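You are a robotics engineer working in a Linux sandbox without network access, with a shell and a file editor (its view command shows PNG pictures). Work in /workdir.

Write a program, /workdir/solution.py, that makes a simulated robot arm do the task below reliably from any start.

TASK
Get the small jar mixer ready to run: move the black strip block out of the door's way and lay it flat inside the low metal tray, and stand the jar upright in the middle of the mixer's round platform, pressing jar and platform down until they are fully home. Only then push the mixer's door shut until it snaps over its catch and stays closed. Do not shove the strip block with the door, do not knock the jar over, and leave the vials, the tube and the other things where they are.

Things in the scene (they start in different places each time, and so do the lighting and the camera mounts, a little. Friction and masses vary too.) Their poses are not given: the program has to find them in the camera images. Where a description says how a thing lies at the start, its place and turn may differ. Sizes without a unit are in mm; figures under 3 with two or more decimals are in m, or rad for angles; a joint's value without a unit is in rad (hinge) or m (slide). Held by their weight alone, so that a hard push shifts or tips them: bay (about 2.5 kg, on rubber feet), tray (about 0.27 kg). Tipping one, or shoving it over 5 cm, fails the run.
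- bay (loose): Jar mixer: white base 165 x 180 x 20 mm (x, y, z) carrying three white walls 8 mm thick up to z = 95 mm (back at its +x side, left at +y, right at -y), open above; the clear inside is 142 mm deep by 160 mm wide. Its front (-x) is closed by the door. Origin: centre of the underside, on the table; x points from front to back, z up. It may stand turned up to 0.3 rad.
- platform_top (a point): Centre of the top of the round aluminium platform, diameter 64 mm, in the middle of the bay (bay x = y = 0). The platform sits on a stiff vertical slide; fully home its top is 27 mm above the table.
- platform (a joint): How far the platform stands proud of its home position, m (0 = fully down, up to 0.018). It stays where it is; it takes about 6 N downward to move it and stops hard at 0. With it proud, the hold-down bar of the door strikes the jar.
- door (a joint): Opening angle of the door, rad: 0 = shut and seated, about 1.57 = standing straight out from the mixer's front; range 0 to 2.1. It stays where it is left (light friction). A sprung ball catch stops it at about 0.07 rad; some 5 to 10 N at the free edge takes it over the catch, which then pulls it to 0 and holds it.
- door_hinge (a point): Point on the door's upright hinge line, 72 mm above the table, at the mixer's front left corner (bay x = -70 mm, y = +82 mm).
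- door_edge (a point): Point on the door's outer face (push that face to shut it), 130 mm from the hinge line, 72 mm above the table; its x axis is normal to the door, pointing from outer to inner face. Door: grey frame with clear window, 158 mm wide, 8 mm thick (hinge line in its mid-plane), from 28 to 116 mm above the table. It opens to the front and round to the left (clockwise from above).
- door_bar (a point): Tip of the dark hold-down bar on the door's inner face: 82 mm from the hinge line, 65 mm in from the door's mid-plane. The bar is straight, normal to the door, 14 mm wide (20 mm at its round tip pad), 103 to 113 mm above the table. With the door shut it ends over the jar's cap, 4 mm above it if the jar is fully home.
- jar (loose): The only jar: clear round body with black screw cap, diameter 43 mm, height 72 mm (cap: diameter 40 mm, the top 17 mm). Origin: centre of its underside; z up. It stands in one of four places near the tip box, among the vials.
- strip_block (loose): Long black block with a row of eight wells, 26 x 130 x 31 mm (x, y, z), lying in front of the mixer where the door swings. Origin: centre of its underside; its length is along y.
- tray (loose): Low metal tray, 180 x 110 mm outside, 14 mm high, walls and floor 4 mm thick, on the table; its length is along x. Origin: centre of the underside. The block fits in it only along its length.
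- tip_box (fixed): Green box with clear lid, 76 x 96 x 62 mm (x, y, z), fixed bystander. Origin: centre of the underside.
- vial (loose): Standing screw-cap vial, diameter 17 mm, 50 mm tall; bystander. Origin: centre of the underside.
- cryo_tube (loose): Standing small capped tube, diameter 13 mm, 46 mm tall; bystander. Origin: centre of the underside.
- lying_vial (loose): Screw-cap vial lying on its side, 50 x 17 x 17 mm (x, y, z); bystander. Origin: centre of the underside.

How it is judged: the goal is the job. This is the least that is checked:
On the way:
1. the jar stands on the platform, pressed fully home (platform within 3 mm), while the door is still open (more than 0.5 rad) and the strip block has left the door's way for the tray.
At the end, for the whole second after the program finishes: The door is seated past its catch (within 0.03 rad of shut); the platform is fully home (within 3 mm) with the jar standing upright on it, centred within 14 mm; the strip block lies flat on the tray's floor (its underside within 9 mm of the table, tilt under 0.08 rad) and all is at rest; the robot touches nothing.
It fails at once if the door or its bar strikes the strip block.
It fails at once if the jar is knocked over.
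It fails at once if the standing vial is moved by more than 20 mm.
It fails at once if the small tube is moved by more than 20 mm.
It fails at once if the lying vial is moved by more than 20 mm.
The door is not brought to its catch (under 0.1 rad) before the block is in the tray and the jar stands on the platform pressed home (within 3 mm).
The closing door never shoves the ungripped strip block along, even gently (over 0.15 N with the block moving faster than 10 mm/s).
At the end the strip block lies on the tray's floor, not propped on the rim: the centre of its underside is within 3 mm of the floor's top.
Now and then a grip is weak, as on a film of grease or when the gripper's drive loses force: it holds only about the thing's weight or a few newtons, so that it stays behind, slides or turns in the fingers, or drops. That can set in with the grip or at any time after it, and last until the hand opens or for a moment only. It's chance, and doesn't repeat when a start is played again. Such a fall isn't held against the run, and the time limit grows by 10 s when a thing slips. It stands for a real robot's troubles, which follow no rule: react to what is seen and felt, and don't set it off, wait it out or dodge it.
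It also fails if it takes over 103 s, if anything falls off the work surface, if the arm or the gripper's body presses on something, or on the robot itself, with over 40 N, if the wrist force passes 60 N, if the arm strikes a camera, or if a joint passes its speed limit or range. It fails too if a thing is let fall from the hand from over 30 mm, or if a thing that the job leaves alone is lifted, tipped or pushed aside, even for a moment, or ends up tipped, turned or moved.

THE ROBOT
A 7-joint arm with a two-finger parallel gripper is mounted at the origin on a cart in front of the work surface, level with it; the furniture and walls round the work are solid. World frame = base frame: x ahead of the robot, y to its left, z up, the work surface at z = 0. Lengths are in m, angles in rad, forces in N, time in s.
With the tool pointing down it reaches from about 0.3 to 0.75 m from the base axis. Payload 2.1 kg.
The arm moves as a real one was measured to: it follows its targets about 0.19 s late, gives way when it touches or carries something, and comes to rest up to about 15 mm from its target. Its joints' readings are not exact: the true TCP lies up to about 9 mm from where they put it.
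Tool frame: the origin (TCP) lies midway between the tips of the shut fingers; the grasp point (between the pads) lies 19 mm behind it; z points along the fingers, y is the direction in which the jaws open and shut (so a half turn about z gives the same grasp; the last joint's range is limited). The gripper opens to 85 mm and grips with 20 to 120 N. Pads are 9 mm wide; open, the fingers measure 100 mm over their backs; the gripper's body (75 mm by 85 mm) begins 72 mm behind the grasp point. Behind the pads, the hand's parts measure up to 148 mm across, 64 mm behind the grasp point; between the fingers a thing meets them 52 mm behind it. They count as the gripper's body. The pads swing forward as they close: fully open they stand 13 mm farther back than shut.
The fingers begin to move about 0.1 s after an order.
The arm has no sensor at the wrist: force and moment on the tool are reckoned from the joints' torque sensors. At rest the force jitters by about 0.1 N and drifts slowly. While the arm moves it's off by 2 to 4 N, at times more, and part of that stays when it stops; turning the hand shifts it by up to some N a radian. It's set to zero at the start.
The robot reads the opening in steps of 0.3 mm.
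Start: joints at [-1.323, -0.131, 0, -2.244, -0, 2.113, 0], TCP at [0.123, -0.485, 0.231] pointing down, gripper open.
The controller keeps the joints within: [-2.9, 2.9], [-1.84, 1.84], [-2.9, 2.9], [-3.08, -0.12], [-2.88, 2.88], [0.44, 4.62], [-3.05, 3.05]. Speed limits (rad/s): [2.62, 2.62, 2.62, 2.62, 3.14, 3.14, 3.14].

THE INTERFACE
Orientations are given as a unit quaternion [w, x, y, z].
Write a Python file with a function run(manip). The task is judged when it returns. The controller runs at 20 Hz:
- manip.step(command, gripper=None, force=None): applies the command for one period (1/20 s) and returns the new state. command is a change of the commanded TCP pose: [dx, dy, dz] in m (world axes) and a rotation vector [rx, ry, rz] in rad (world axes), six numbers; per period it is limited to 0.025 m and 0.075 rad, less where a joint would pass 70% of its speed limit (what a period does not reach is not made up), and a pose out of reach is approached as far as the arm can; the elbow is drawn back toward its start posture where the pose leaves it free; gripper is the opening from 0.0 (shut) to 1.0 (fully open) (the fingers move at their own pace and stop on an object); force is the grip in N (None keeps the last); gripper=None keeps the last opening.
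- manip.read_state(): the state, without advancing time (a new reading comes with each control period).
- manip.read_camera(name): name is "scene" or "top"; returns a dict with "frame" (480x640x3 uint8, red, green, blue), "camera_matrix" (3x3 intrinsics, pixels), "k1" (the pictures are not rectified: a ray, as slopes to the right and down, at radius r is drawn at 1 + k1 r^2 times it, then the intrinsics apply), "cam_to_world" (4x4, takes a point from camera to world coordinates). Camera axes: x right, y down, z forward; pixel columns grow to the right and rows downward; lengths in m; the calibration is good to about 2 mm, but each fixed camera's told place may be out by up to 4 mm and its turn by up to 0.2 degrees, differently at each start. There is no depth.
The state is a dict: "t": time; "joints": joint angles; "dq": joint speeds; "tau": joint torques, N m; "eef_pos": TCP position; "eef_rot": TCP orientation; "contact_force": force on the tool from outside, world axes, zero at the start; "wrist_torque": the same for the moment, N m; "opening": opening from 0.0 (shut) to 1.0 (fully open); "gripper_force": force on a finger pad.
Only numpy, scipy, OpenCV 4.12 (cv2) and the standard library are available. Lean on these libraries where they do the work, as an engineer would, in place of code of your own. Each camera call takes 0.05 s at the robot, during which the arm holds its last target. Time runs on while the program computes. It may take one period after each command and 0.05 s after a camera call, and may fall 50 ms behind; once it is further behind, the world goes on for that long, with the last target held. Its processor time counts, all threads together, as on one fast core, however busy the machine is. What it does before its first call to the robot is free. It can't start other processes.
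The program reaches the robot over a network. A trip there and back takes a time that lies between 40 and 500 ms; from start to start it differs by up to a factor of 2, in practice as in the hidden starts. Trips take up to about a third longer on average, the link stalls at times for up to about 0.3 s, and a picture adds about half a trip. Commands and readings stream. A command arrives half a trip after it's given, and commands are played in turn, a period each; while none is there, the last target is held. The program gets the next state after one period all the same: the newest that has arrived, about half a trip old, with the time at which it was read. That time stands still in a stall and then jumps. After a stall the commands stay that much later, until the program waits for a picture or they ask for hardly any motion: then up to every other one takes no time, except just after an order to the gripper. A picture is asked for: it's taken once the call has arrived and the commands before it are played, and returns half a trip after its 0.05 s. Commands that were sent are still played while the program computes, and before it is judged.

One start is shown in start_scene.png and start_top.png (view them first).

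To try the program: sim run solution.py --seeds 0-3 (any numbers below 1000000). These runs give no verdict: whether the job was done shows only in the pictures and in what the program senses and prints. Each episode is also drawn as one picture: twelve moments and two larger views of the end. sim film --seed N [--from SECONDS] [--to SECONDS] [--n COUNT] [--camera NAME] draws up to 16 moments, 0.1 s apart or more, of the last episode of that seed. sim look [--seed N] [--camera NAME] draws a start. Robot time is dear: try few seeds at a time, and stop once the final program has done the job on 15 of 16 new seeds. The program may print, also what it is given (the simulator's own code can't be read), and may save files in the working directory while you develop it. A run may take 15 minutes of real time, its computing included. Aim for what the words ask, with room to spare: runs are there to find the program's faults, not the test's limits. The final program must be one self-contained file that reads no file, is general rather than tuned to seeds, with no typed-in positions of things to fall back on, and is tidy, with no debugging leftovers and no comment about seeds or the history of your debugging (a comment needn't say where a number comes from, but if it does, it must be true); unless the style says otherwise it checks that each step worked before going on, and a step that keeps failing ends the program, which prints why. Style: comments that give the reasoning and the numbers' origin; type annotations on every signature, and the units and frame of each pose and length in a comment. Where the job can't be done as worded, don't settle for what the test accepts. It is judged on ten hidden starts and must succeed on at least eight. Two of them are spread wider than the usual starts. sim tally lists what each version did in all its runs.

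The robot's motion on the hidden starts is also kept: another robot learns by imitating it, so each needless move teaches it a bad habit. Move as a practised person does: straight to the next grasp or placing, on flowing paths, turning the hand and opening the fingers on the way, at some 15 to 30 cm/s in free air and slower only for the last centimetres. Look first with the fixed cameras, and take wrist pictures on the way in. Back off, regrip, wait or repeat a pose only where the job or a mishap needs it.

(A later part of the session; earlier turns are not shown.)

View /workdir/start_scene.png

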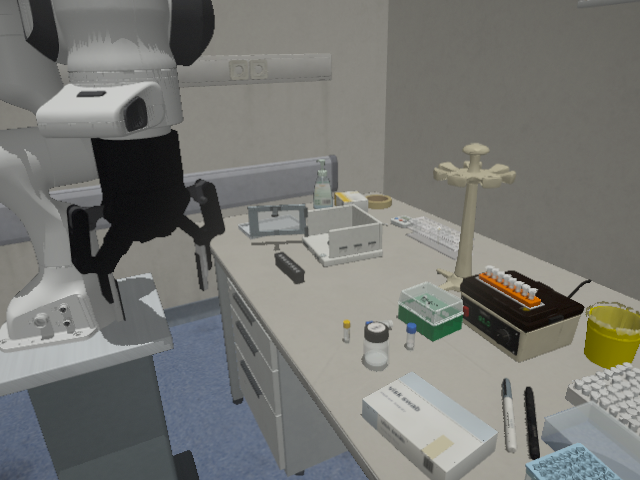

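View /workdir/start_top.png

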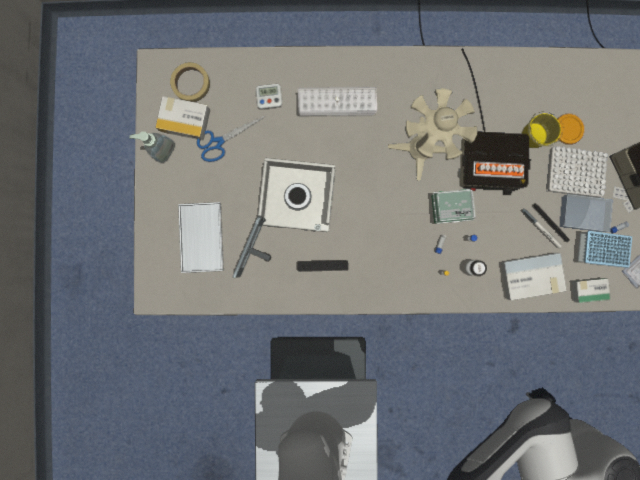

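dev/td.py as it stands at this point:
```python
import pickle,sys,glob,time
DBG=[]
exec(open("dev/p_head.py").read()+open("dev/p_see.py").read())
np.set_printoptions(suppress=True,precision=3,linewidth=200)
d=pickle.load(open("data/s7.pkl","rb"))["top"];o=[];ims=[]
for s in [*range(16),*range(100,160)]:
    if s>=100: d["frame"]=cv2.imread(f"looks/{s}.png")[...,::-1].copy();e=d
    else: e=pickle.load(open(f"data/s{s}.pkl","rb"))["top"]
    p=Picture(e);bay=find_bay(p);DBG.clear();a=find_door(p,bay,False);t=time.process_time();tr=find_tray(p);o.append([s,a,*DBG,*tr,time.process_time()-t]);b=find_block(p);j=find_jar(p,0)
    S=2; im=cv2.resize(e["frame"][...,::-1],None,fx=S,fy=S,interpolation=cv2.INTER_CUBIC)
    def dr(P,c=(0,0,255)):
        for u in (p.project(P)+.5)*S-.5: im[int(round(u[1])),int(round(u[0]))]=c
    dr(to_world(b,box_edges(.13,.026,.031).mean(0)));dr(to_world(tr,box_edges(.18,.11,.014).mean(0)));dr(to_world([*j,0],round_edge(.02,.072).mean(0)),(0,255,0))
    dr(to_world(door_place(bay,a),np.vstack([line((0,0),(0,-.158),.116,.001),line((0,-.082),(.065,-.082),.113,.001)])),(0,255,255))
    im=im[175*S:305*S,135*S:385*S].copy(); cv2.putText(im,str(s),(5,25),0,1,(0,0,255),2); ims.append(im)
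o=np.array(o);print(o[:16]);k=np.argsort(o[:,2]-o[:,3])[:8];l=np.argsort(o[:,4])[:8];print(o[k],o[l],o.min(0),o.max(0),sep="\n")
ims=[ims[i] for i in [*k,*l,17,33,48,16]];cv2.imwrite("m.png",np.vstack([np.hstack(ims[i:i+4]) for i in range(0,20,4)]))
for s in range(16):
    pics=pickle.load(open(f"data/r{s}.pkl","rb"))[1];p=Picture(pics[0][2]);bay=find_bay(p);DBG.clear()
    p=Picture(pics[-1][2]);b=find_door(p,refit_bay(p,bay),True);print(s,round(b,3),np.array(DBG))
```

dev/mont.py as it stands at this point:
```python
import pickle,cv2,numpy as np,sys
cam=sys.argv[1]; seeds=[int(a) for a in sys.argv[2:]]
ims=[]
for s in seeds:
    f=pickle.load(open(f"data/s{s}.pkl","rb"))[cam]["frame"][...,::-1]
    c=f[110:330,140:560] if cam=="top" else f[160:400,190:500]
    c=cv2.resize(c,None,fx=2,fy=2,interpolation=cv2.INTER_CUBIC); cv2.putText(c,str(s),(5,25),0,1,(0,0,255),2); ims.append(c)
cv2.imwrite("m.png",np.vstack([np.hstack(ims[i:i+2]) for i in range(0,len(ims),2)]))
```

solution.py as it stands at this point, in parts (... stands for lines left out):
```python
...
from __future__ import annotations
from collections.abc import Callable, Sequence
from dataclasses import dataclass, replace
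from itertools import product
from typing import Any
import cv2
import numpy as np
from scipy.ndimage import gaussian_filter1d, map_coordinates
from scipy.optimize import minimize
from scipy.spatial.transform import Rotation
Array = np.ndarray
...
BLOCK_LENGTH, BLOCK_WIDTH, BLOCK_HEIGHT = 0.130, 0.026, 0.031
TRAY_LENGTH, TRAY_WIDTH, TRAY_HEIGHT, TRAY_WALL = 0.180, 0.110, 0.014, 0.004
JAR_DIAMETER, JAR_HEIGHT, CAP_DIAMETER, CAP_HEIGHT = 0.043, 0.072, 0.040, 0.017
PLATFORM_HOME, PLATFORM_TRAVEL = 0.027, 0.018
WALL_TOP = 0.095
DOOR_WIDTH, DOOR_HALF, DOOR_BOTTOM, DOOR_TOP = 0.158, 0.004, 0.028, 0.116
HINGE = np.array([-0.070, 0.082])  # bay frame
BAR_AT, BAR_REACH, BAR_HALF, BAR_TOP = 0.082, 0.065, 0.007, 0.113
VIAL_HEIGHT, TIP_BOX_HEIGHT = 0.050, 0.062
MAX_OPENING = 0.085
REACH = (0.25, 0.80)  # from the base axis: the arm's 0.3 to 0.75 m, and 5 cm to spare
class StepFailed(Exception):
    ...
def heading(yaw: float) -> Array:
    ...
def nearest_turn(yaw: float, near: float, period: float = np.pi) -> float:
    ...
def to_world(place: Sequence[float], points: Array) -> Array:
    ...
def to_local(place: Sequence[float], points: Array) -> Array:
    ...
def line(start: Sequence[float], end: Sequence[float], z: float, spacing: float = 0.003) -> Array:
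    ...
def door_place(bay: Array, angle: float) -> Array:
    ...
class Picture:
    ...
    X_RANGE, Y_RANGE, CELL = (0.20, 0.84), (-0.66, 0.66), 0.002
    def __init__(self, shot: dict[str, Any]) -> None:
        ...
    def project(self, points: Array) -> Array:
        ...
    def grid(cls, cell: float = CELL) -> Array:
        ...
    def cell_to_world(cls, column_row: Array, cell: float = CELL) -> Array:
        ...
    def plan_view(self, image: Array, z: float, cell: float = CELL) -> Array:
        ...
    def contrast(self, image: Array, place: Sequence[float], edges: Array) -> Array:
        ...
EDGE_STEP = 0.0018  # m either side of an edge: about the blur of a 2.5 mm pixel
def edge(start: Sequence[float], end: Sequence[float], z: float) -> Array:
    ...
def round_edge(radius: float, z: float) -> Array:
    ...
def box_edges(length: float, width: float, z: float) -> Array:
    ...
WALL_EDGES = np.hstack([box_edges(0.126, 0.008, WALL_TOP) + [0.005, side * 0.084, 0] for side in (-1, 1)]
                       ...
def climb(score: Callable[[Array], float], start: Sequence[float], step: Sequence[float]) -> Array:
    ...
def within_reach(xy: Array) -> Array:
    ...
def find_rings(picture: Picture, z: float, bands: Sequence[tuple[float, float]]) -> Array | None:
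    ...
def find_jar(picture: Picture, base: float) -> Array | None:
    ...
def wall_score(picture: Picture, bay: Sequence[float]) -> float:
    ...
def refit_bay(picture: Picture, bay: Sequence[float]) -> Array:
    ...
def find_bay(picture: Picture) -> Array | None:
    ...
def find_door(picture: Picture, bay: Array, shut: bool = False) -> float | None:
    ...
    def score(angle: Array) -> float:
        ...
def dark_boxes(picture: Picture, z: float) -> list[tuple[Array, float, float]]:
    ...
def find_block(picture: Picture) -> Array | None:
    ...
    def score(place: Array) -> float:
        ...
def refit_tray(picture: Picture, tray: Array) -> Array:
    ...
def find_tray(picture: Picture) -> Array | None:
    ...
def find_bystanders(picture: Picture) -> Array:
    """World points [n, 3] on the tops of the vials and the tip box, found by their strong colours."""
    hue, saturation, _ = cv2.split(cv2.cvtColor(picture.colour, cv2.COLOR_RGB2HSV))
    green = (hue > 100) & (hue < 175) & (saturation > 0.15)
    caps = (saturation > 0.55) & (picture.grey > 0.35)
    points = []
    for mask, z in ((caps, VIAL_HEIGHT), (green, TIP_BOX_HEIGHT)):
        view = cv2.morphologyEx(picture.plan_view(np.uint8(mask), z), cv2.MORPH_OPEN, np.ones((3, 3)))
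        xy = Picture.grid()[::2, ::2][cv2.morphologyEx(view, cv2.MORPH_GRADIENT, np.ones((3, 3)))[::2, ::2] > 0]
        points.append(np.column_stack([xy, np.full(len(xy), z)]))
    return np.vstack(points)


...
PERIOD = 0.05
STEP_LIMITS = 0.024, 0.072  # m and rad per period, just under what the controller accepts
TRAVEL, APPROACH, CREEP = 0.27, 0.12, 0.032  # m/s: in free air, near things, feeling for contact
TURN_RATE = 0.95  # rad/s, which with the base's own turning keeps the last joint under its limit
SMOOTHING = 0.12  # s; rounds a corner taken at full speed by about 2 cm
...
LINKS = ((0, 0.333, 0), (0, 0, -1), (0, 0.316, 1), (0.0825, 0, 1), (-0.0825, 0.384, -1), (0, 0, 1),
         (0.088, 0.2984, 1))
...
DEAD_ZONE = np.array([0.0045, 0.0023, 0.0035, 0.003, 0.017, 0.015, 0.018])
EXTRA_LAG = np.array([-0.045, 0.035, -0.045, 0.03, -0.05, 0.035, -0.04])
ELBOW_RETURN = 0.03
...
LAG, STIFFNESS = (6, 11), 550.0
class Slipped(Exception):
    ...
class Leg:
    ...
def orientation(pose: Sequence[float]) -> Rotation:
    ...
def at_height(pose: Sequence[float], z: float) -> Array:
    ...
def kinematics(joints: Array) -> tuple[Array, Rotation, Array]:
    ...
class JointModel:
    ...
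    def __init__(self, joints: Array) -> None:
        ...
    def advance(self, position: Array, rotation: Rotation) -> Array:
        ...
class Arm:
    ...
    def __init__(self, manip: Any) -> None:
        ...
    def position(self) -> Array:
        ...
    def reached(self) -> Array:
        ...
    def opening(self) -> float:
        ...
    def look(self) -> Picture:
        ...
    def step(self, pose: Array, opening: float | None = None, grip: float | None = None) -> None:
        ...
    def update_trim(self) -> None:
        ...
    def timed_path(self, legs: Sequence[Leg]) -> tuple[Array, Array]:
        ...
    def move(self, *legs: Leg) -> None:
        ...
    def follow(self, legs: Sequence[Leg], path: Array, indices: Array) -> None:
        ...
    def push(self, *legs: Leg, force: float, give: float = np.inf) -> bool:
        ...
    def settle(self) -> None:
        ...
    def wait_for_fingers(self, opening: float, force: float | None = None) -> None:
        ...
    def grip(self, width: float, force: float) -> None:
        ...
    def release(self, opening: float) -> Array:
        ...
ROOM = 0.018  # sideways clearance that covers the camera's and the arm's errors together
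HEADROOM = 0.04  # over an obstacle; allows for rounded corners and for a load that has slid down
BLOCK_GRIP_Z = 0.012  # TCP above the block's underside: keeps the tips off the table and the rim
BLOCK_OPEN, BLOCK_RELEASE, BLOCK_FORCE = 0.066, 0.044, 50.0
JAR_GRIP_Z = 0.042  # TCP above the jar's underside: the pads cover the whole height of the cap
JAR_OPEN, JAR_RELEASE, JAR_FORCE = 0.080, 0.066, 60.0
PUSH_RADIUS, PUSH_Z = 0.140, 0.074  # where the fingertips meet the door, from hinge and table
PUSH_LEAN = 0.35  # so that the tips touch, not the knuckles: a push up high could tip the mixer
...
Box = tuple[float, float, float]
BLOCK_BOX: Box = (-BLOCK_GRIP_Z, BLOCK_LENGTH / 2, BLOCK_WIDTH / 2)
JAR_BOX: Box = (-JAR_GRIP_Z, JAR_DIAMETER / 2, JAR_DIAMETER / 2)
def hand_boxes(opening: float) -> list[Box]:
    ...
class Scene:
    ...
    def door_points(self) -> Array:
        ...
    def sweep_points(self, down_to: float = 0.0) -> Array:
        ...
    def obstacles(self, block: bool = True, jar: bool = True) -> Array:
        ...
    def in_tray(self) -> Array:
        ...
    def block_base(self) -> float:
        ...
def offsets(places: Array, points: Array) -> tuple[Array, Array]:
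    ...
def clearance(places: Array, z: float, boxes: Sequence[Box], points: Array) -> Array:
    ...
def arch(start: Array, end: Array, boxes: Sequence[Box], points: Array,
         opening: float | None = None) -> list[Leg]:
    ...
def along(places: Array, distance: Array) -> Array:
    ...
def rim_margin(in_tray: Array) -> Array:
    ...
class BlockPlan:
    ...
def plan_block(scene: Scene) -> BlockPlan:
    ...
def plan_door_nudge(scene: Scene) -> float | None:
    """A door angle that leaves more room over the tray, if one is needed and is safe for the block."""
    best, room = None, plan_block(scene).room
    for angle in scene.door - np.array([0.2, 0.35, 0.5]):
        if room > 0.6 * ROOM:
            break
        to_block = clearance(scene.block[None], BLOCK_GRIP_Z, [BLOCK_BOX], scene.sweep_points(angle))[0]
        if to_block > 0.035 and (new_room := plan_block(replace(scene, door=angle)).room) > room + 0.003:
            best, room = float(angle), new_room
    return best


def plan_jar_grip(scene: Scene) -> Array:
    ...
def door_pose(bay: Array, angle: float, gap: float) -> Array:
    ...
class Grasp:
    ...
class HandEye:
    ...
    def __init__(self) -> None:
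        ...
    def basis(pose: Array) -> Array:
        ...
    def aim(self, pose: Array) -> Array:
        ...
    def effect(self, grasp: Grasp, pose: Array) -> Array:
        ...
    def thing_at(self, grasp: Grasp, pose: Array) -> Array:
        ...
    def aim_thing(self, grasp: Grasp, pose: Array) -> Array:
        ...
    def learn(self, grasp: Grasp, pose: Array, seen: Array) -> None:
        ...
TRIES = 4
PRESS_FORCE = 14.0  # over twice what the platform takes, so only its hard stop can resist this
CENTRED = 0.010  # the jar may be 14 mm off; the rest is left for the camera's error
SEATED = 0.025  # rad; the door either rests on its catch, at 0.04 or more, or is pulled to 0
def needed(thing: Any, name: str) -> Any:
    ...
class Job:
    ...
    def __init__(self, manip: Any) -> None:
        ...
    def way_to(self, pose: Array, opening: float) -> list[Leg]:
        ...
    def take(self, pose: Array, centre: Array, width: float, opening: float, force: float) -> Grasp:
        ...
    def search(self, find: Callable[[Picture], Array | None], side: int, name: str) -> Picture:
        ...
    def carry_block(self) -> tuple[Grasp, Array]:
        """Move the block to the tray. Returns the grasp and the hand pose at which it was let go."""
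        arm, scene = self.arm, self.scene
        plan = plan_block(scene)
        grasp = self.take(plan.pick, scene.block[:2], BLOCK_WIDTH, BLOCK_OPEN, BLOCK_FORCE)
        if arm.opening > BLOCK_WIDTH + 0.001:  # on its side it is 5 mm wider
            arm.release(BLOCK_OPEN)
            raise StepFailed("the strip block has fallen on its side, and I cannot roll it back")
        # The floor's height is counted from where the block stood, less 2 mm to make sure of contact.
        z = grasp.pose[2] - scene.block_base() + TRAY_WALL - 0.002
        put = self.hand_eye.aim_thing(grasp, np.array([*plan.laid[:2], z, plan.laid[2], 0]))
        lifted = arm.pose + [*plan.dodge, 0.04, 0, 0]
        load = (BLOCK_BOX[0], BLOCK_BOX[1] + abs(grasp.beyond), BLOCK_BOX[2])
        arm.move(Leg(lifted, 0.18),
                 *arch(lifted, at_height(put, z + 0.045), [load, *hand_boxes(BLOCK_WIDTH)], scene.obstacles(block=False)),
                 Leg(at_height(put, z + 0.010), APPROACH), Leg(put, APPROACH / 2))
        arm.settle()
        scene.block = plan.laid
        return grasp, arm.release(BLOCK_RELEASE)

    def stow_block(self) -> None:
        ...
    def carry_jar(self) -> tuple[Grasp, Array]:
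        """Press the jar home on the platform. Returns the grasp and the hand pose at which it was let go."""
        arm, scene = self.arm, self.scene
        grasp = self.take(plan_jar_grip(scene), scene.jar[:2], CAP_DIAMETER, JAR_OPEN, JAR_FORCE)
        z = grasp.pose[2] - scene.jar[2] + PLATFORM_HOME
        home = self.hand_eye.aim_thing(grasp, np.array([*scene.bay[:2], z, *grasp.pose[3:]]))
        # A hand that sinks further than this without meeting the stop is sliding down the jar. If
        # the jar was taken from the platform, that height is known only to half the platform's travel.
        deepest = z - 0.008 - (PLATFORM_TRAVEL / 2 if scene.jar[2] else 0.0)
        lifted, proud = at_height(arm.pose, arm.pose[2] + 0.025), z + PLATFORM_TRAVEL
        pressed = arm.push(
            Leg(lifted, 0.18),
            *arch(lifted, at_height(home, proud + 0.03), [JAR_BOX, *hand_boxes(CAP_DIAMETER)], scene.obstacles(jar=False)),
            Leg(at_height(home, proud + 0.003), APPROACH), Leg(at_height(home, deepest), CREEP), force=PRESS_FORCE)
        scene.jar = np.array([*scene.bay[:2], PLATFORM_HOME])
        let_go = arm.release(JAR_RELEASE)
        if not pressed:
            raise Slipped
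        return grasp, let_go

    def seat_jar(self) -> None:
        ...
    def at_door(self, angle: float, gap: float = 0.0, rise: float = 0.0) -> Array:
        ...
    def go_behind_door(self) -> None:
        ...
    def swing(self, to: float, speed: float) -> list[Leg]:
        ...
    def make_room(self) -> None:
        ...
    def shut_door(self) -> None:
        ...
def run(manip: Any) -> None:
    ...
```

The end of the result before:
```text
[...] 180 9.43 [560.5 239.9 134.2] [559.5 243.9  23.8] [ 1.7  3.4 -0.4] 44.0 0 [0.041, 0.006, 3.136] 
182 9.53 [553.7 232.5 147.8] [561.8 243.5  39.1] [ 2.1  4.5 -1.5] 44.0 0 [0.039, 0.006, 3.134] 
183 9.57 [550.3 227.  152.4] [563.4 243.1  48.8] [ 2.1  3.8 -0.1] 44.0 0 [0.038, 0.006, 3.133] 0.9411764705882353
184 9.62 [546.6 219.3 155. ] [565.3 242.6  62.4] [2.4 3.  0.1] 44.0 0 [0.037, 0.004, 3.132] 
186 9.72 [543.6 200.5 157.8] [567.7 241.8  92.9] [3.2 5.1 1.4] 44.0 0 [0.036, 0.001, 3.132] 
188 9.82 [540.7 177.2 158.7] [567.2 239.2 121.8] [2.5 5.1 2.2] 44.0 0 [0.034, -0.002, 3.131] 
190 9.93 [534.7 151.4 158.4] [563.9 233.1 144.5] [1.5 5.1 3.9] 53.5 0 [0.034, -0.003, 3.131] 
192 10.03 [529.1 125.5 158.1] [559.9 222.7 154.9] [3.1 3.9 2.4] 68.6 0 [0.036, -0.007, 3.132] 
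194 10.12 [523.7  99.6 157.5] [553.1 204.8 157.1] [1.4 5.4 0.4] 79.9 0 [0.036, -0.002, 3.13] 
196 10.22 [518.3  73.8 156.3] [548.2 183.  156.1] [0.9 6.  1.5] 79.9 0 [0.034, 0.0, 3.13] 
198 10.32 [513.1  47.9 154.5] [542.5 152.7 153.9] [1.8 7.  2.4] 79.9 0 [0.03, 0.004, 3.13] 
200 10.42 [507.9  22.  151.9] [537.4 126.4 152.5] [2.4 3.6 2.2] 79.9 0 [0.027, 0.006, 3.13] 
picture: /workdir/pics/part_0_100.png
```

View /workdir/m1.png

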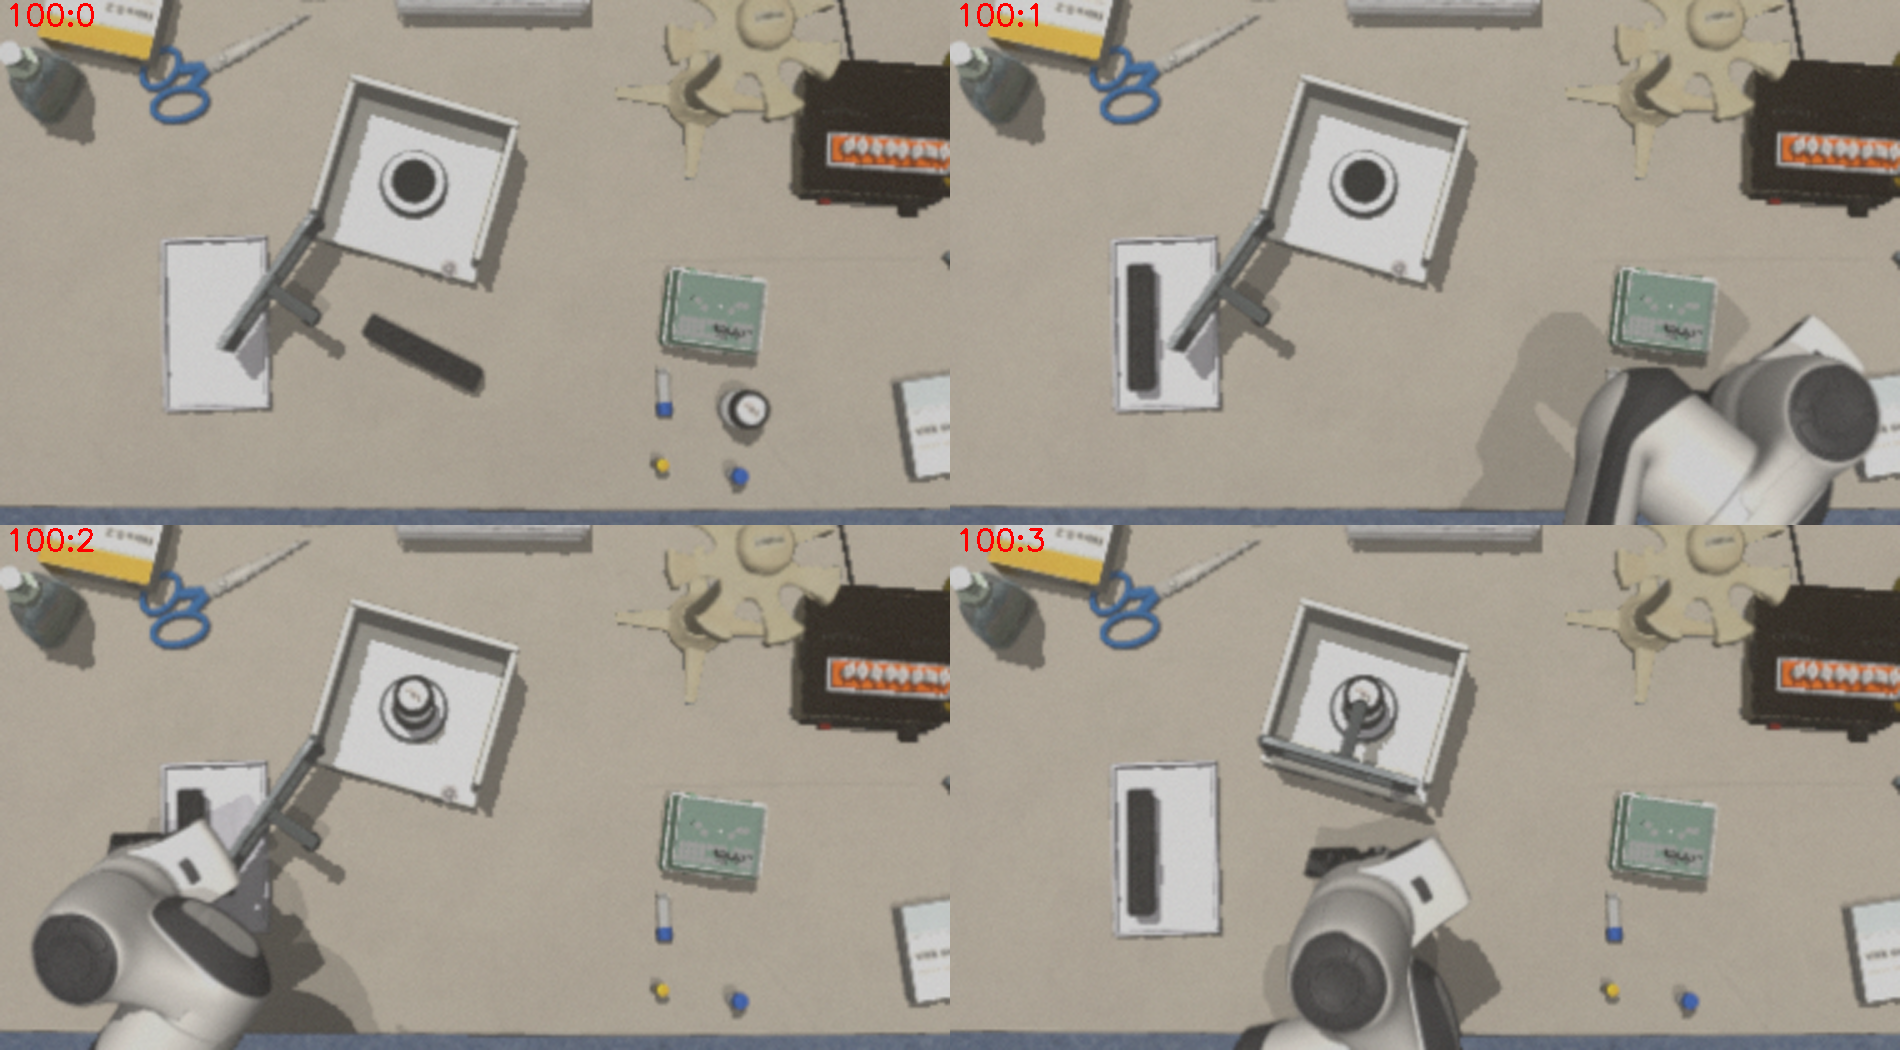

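```bash
cd /workdir; python3 - <<'E'
s=open("solution.py").read()
s=s.replace("if room > 0.6 * ROOM:","if room > 0.75 * ROOM:")
s=s.replace("(picture.grey > 0.35)","(picture.grey > 0.2)")
s=s.replace("lifted = arm.pose + [*plan.dodge, 0.04, 0, 0]","lifted = arm.pose + [*plan.dodge, 0.05, 0, 0]  # its top is then still 2 cm under the door's bar")
s=s.replace('''        lifted, proud = at_height(arm.pose, arm.pose[2] + 0.025), z + PLATFORM_TRAVEL
''','''        # Straight up until it is over the vials' tops, whether or not all of them were seen.
        lifted, proud = at_height(arm.pose, JAR_GRIP_Z + VIAL_HEIGHT + 0.025), z + PLATFORM_TRAVEL
''')
open("solution.py","w").write(s)
E
cat > dev/tv.py <<'E'
import pickle,time
from solution import *
from scipy.cluster.hierarchy import fclusterdata
np.set_printoptions(suppress=True,precision=3,linewidth=200)
d=pickle.load(open("data/s7.pkl","rb"))["top"]
for s in [*range(16),*range(100,160),"r100","r6"]:
    if isinstance(s,str): e=pickle.load(open(f"data/{s}.pkl","rb"))[1][0][2]
    elif s>=100: d["frame"]=cv2.imread(f"looks/{s}.png")[...,::-1].copy();e=d
    else: e=pickle.load(open(f"data/s{s}.pkl","rb"))["top"]
    t=time.process_time()
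    p=Picture(e);bay=find_bay(p);sc=Scene(bay,find_door(p,bay),find_tray(p),find_block(p),find_jar(p,0),find_bystanders(p));n=plan_door_nudge(sc);pl=plan_block(sc);t=time.process_time()-t
    b=sc.bystanders;v=b[(b[:,2]<.055)&(np.linalg.norm(b[:,:2]-sc.jar[:2],axis=1)<.135)];k=fclusterdata(v[:,:2],.012,"distance").max()
    g=(b[:,2]>.055)&(np.linalg.norm(b[:,:2]-sc.jar[:2],axis=1)<.25)
    ph=np.sum(np.linalg.norm(b[:,:2]-sc.block[:2],axis=1)<.06)+np.sum(np.linalg.norm(b[:,:2]-sc.tray[:2],axis=1)<.06)+np.sum(np.linalg.norm(b[:,:2]-sc.bay[:2],axis=1)<.06)+np.sum(np.linalg.norm(b[:,:2]-sc.jar[:2],axis=1)<.035)
    if k!=3 or n or pl.room<.018 or g.sum()<40 or ph or isinstance(s,str): print(s,"vials",k,"box",g.sum(),"phantom",ph,"door",round(sc.door,2),"nudge",n,"room %.4f"%pl.room,"t %.2f"%t, n and plan_block(replace(sc,door=n)))
E
PYTHONPATH=. python3 dev/tv.py
```

```text
Traceback (most recent call last):
  File "/workdir/dev/tv.py", line 2, in <module>
    from solution import *
  File "/workdir/solution.py", line 18, in <module>
    import cv2
ModuleNotFoundError: No module named 'cv2'
```

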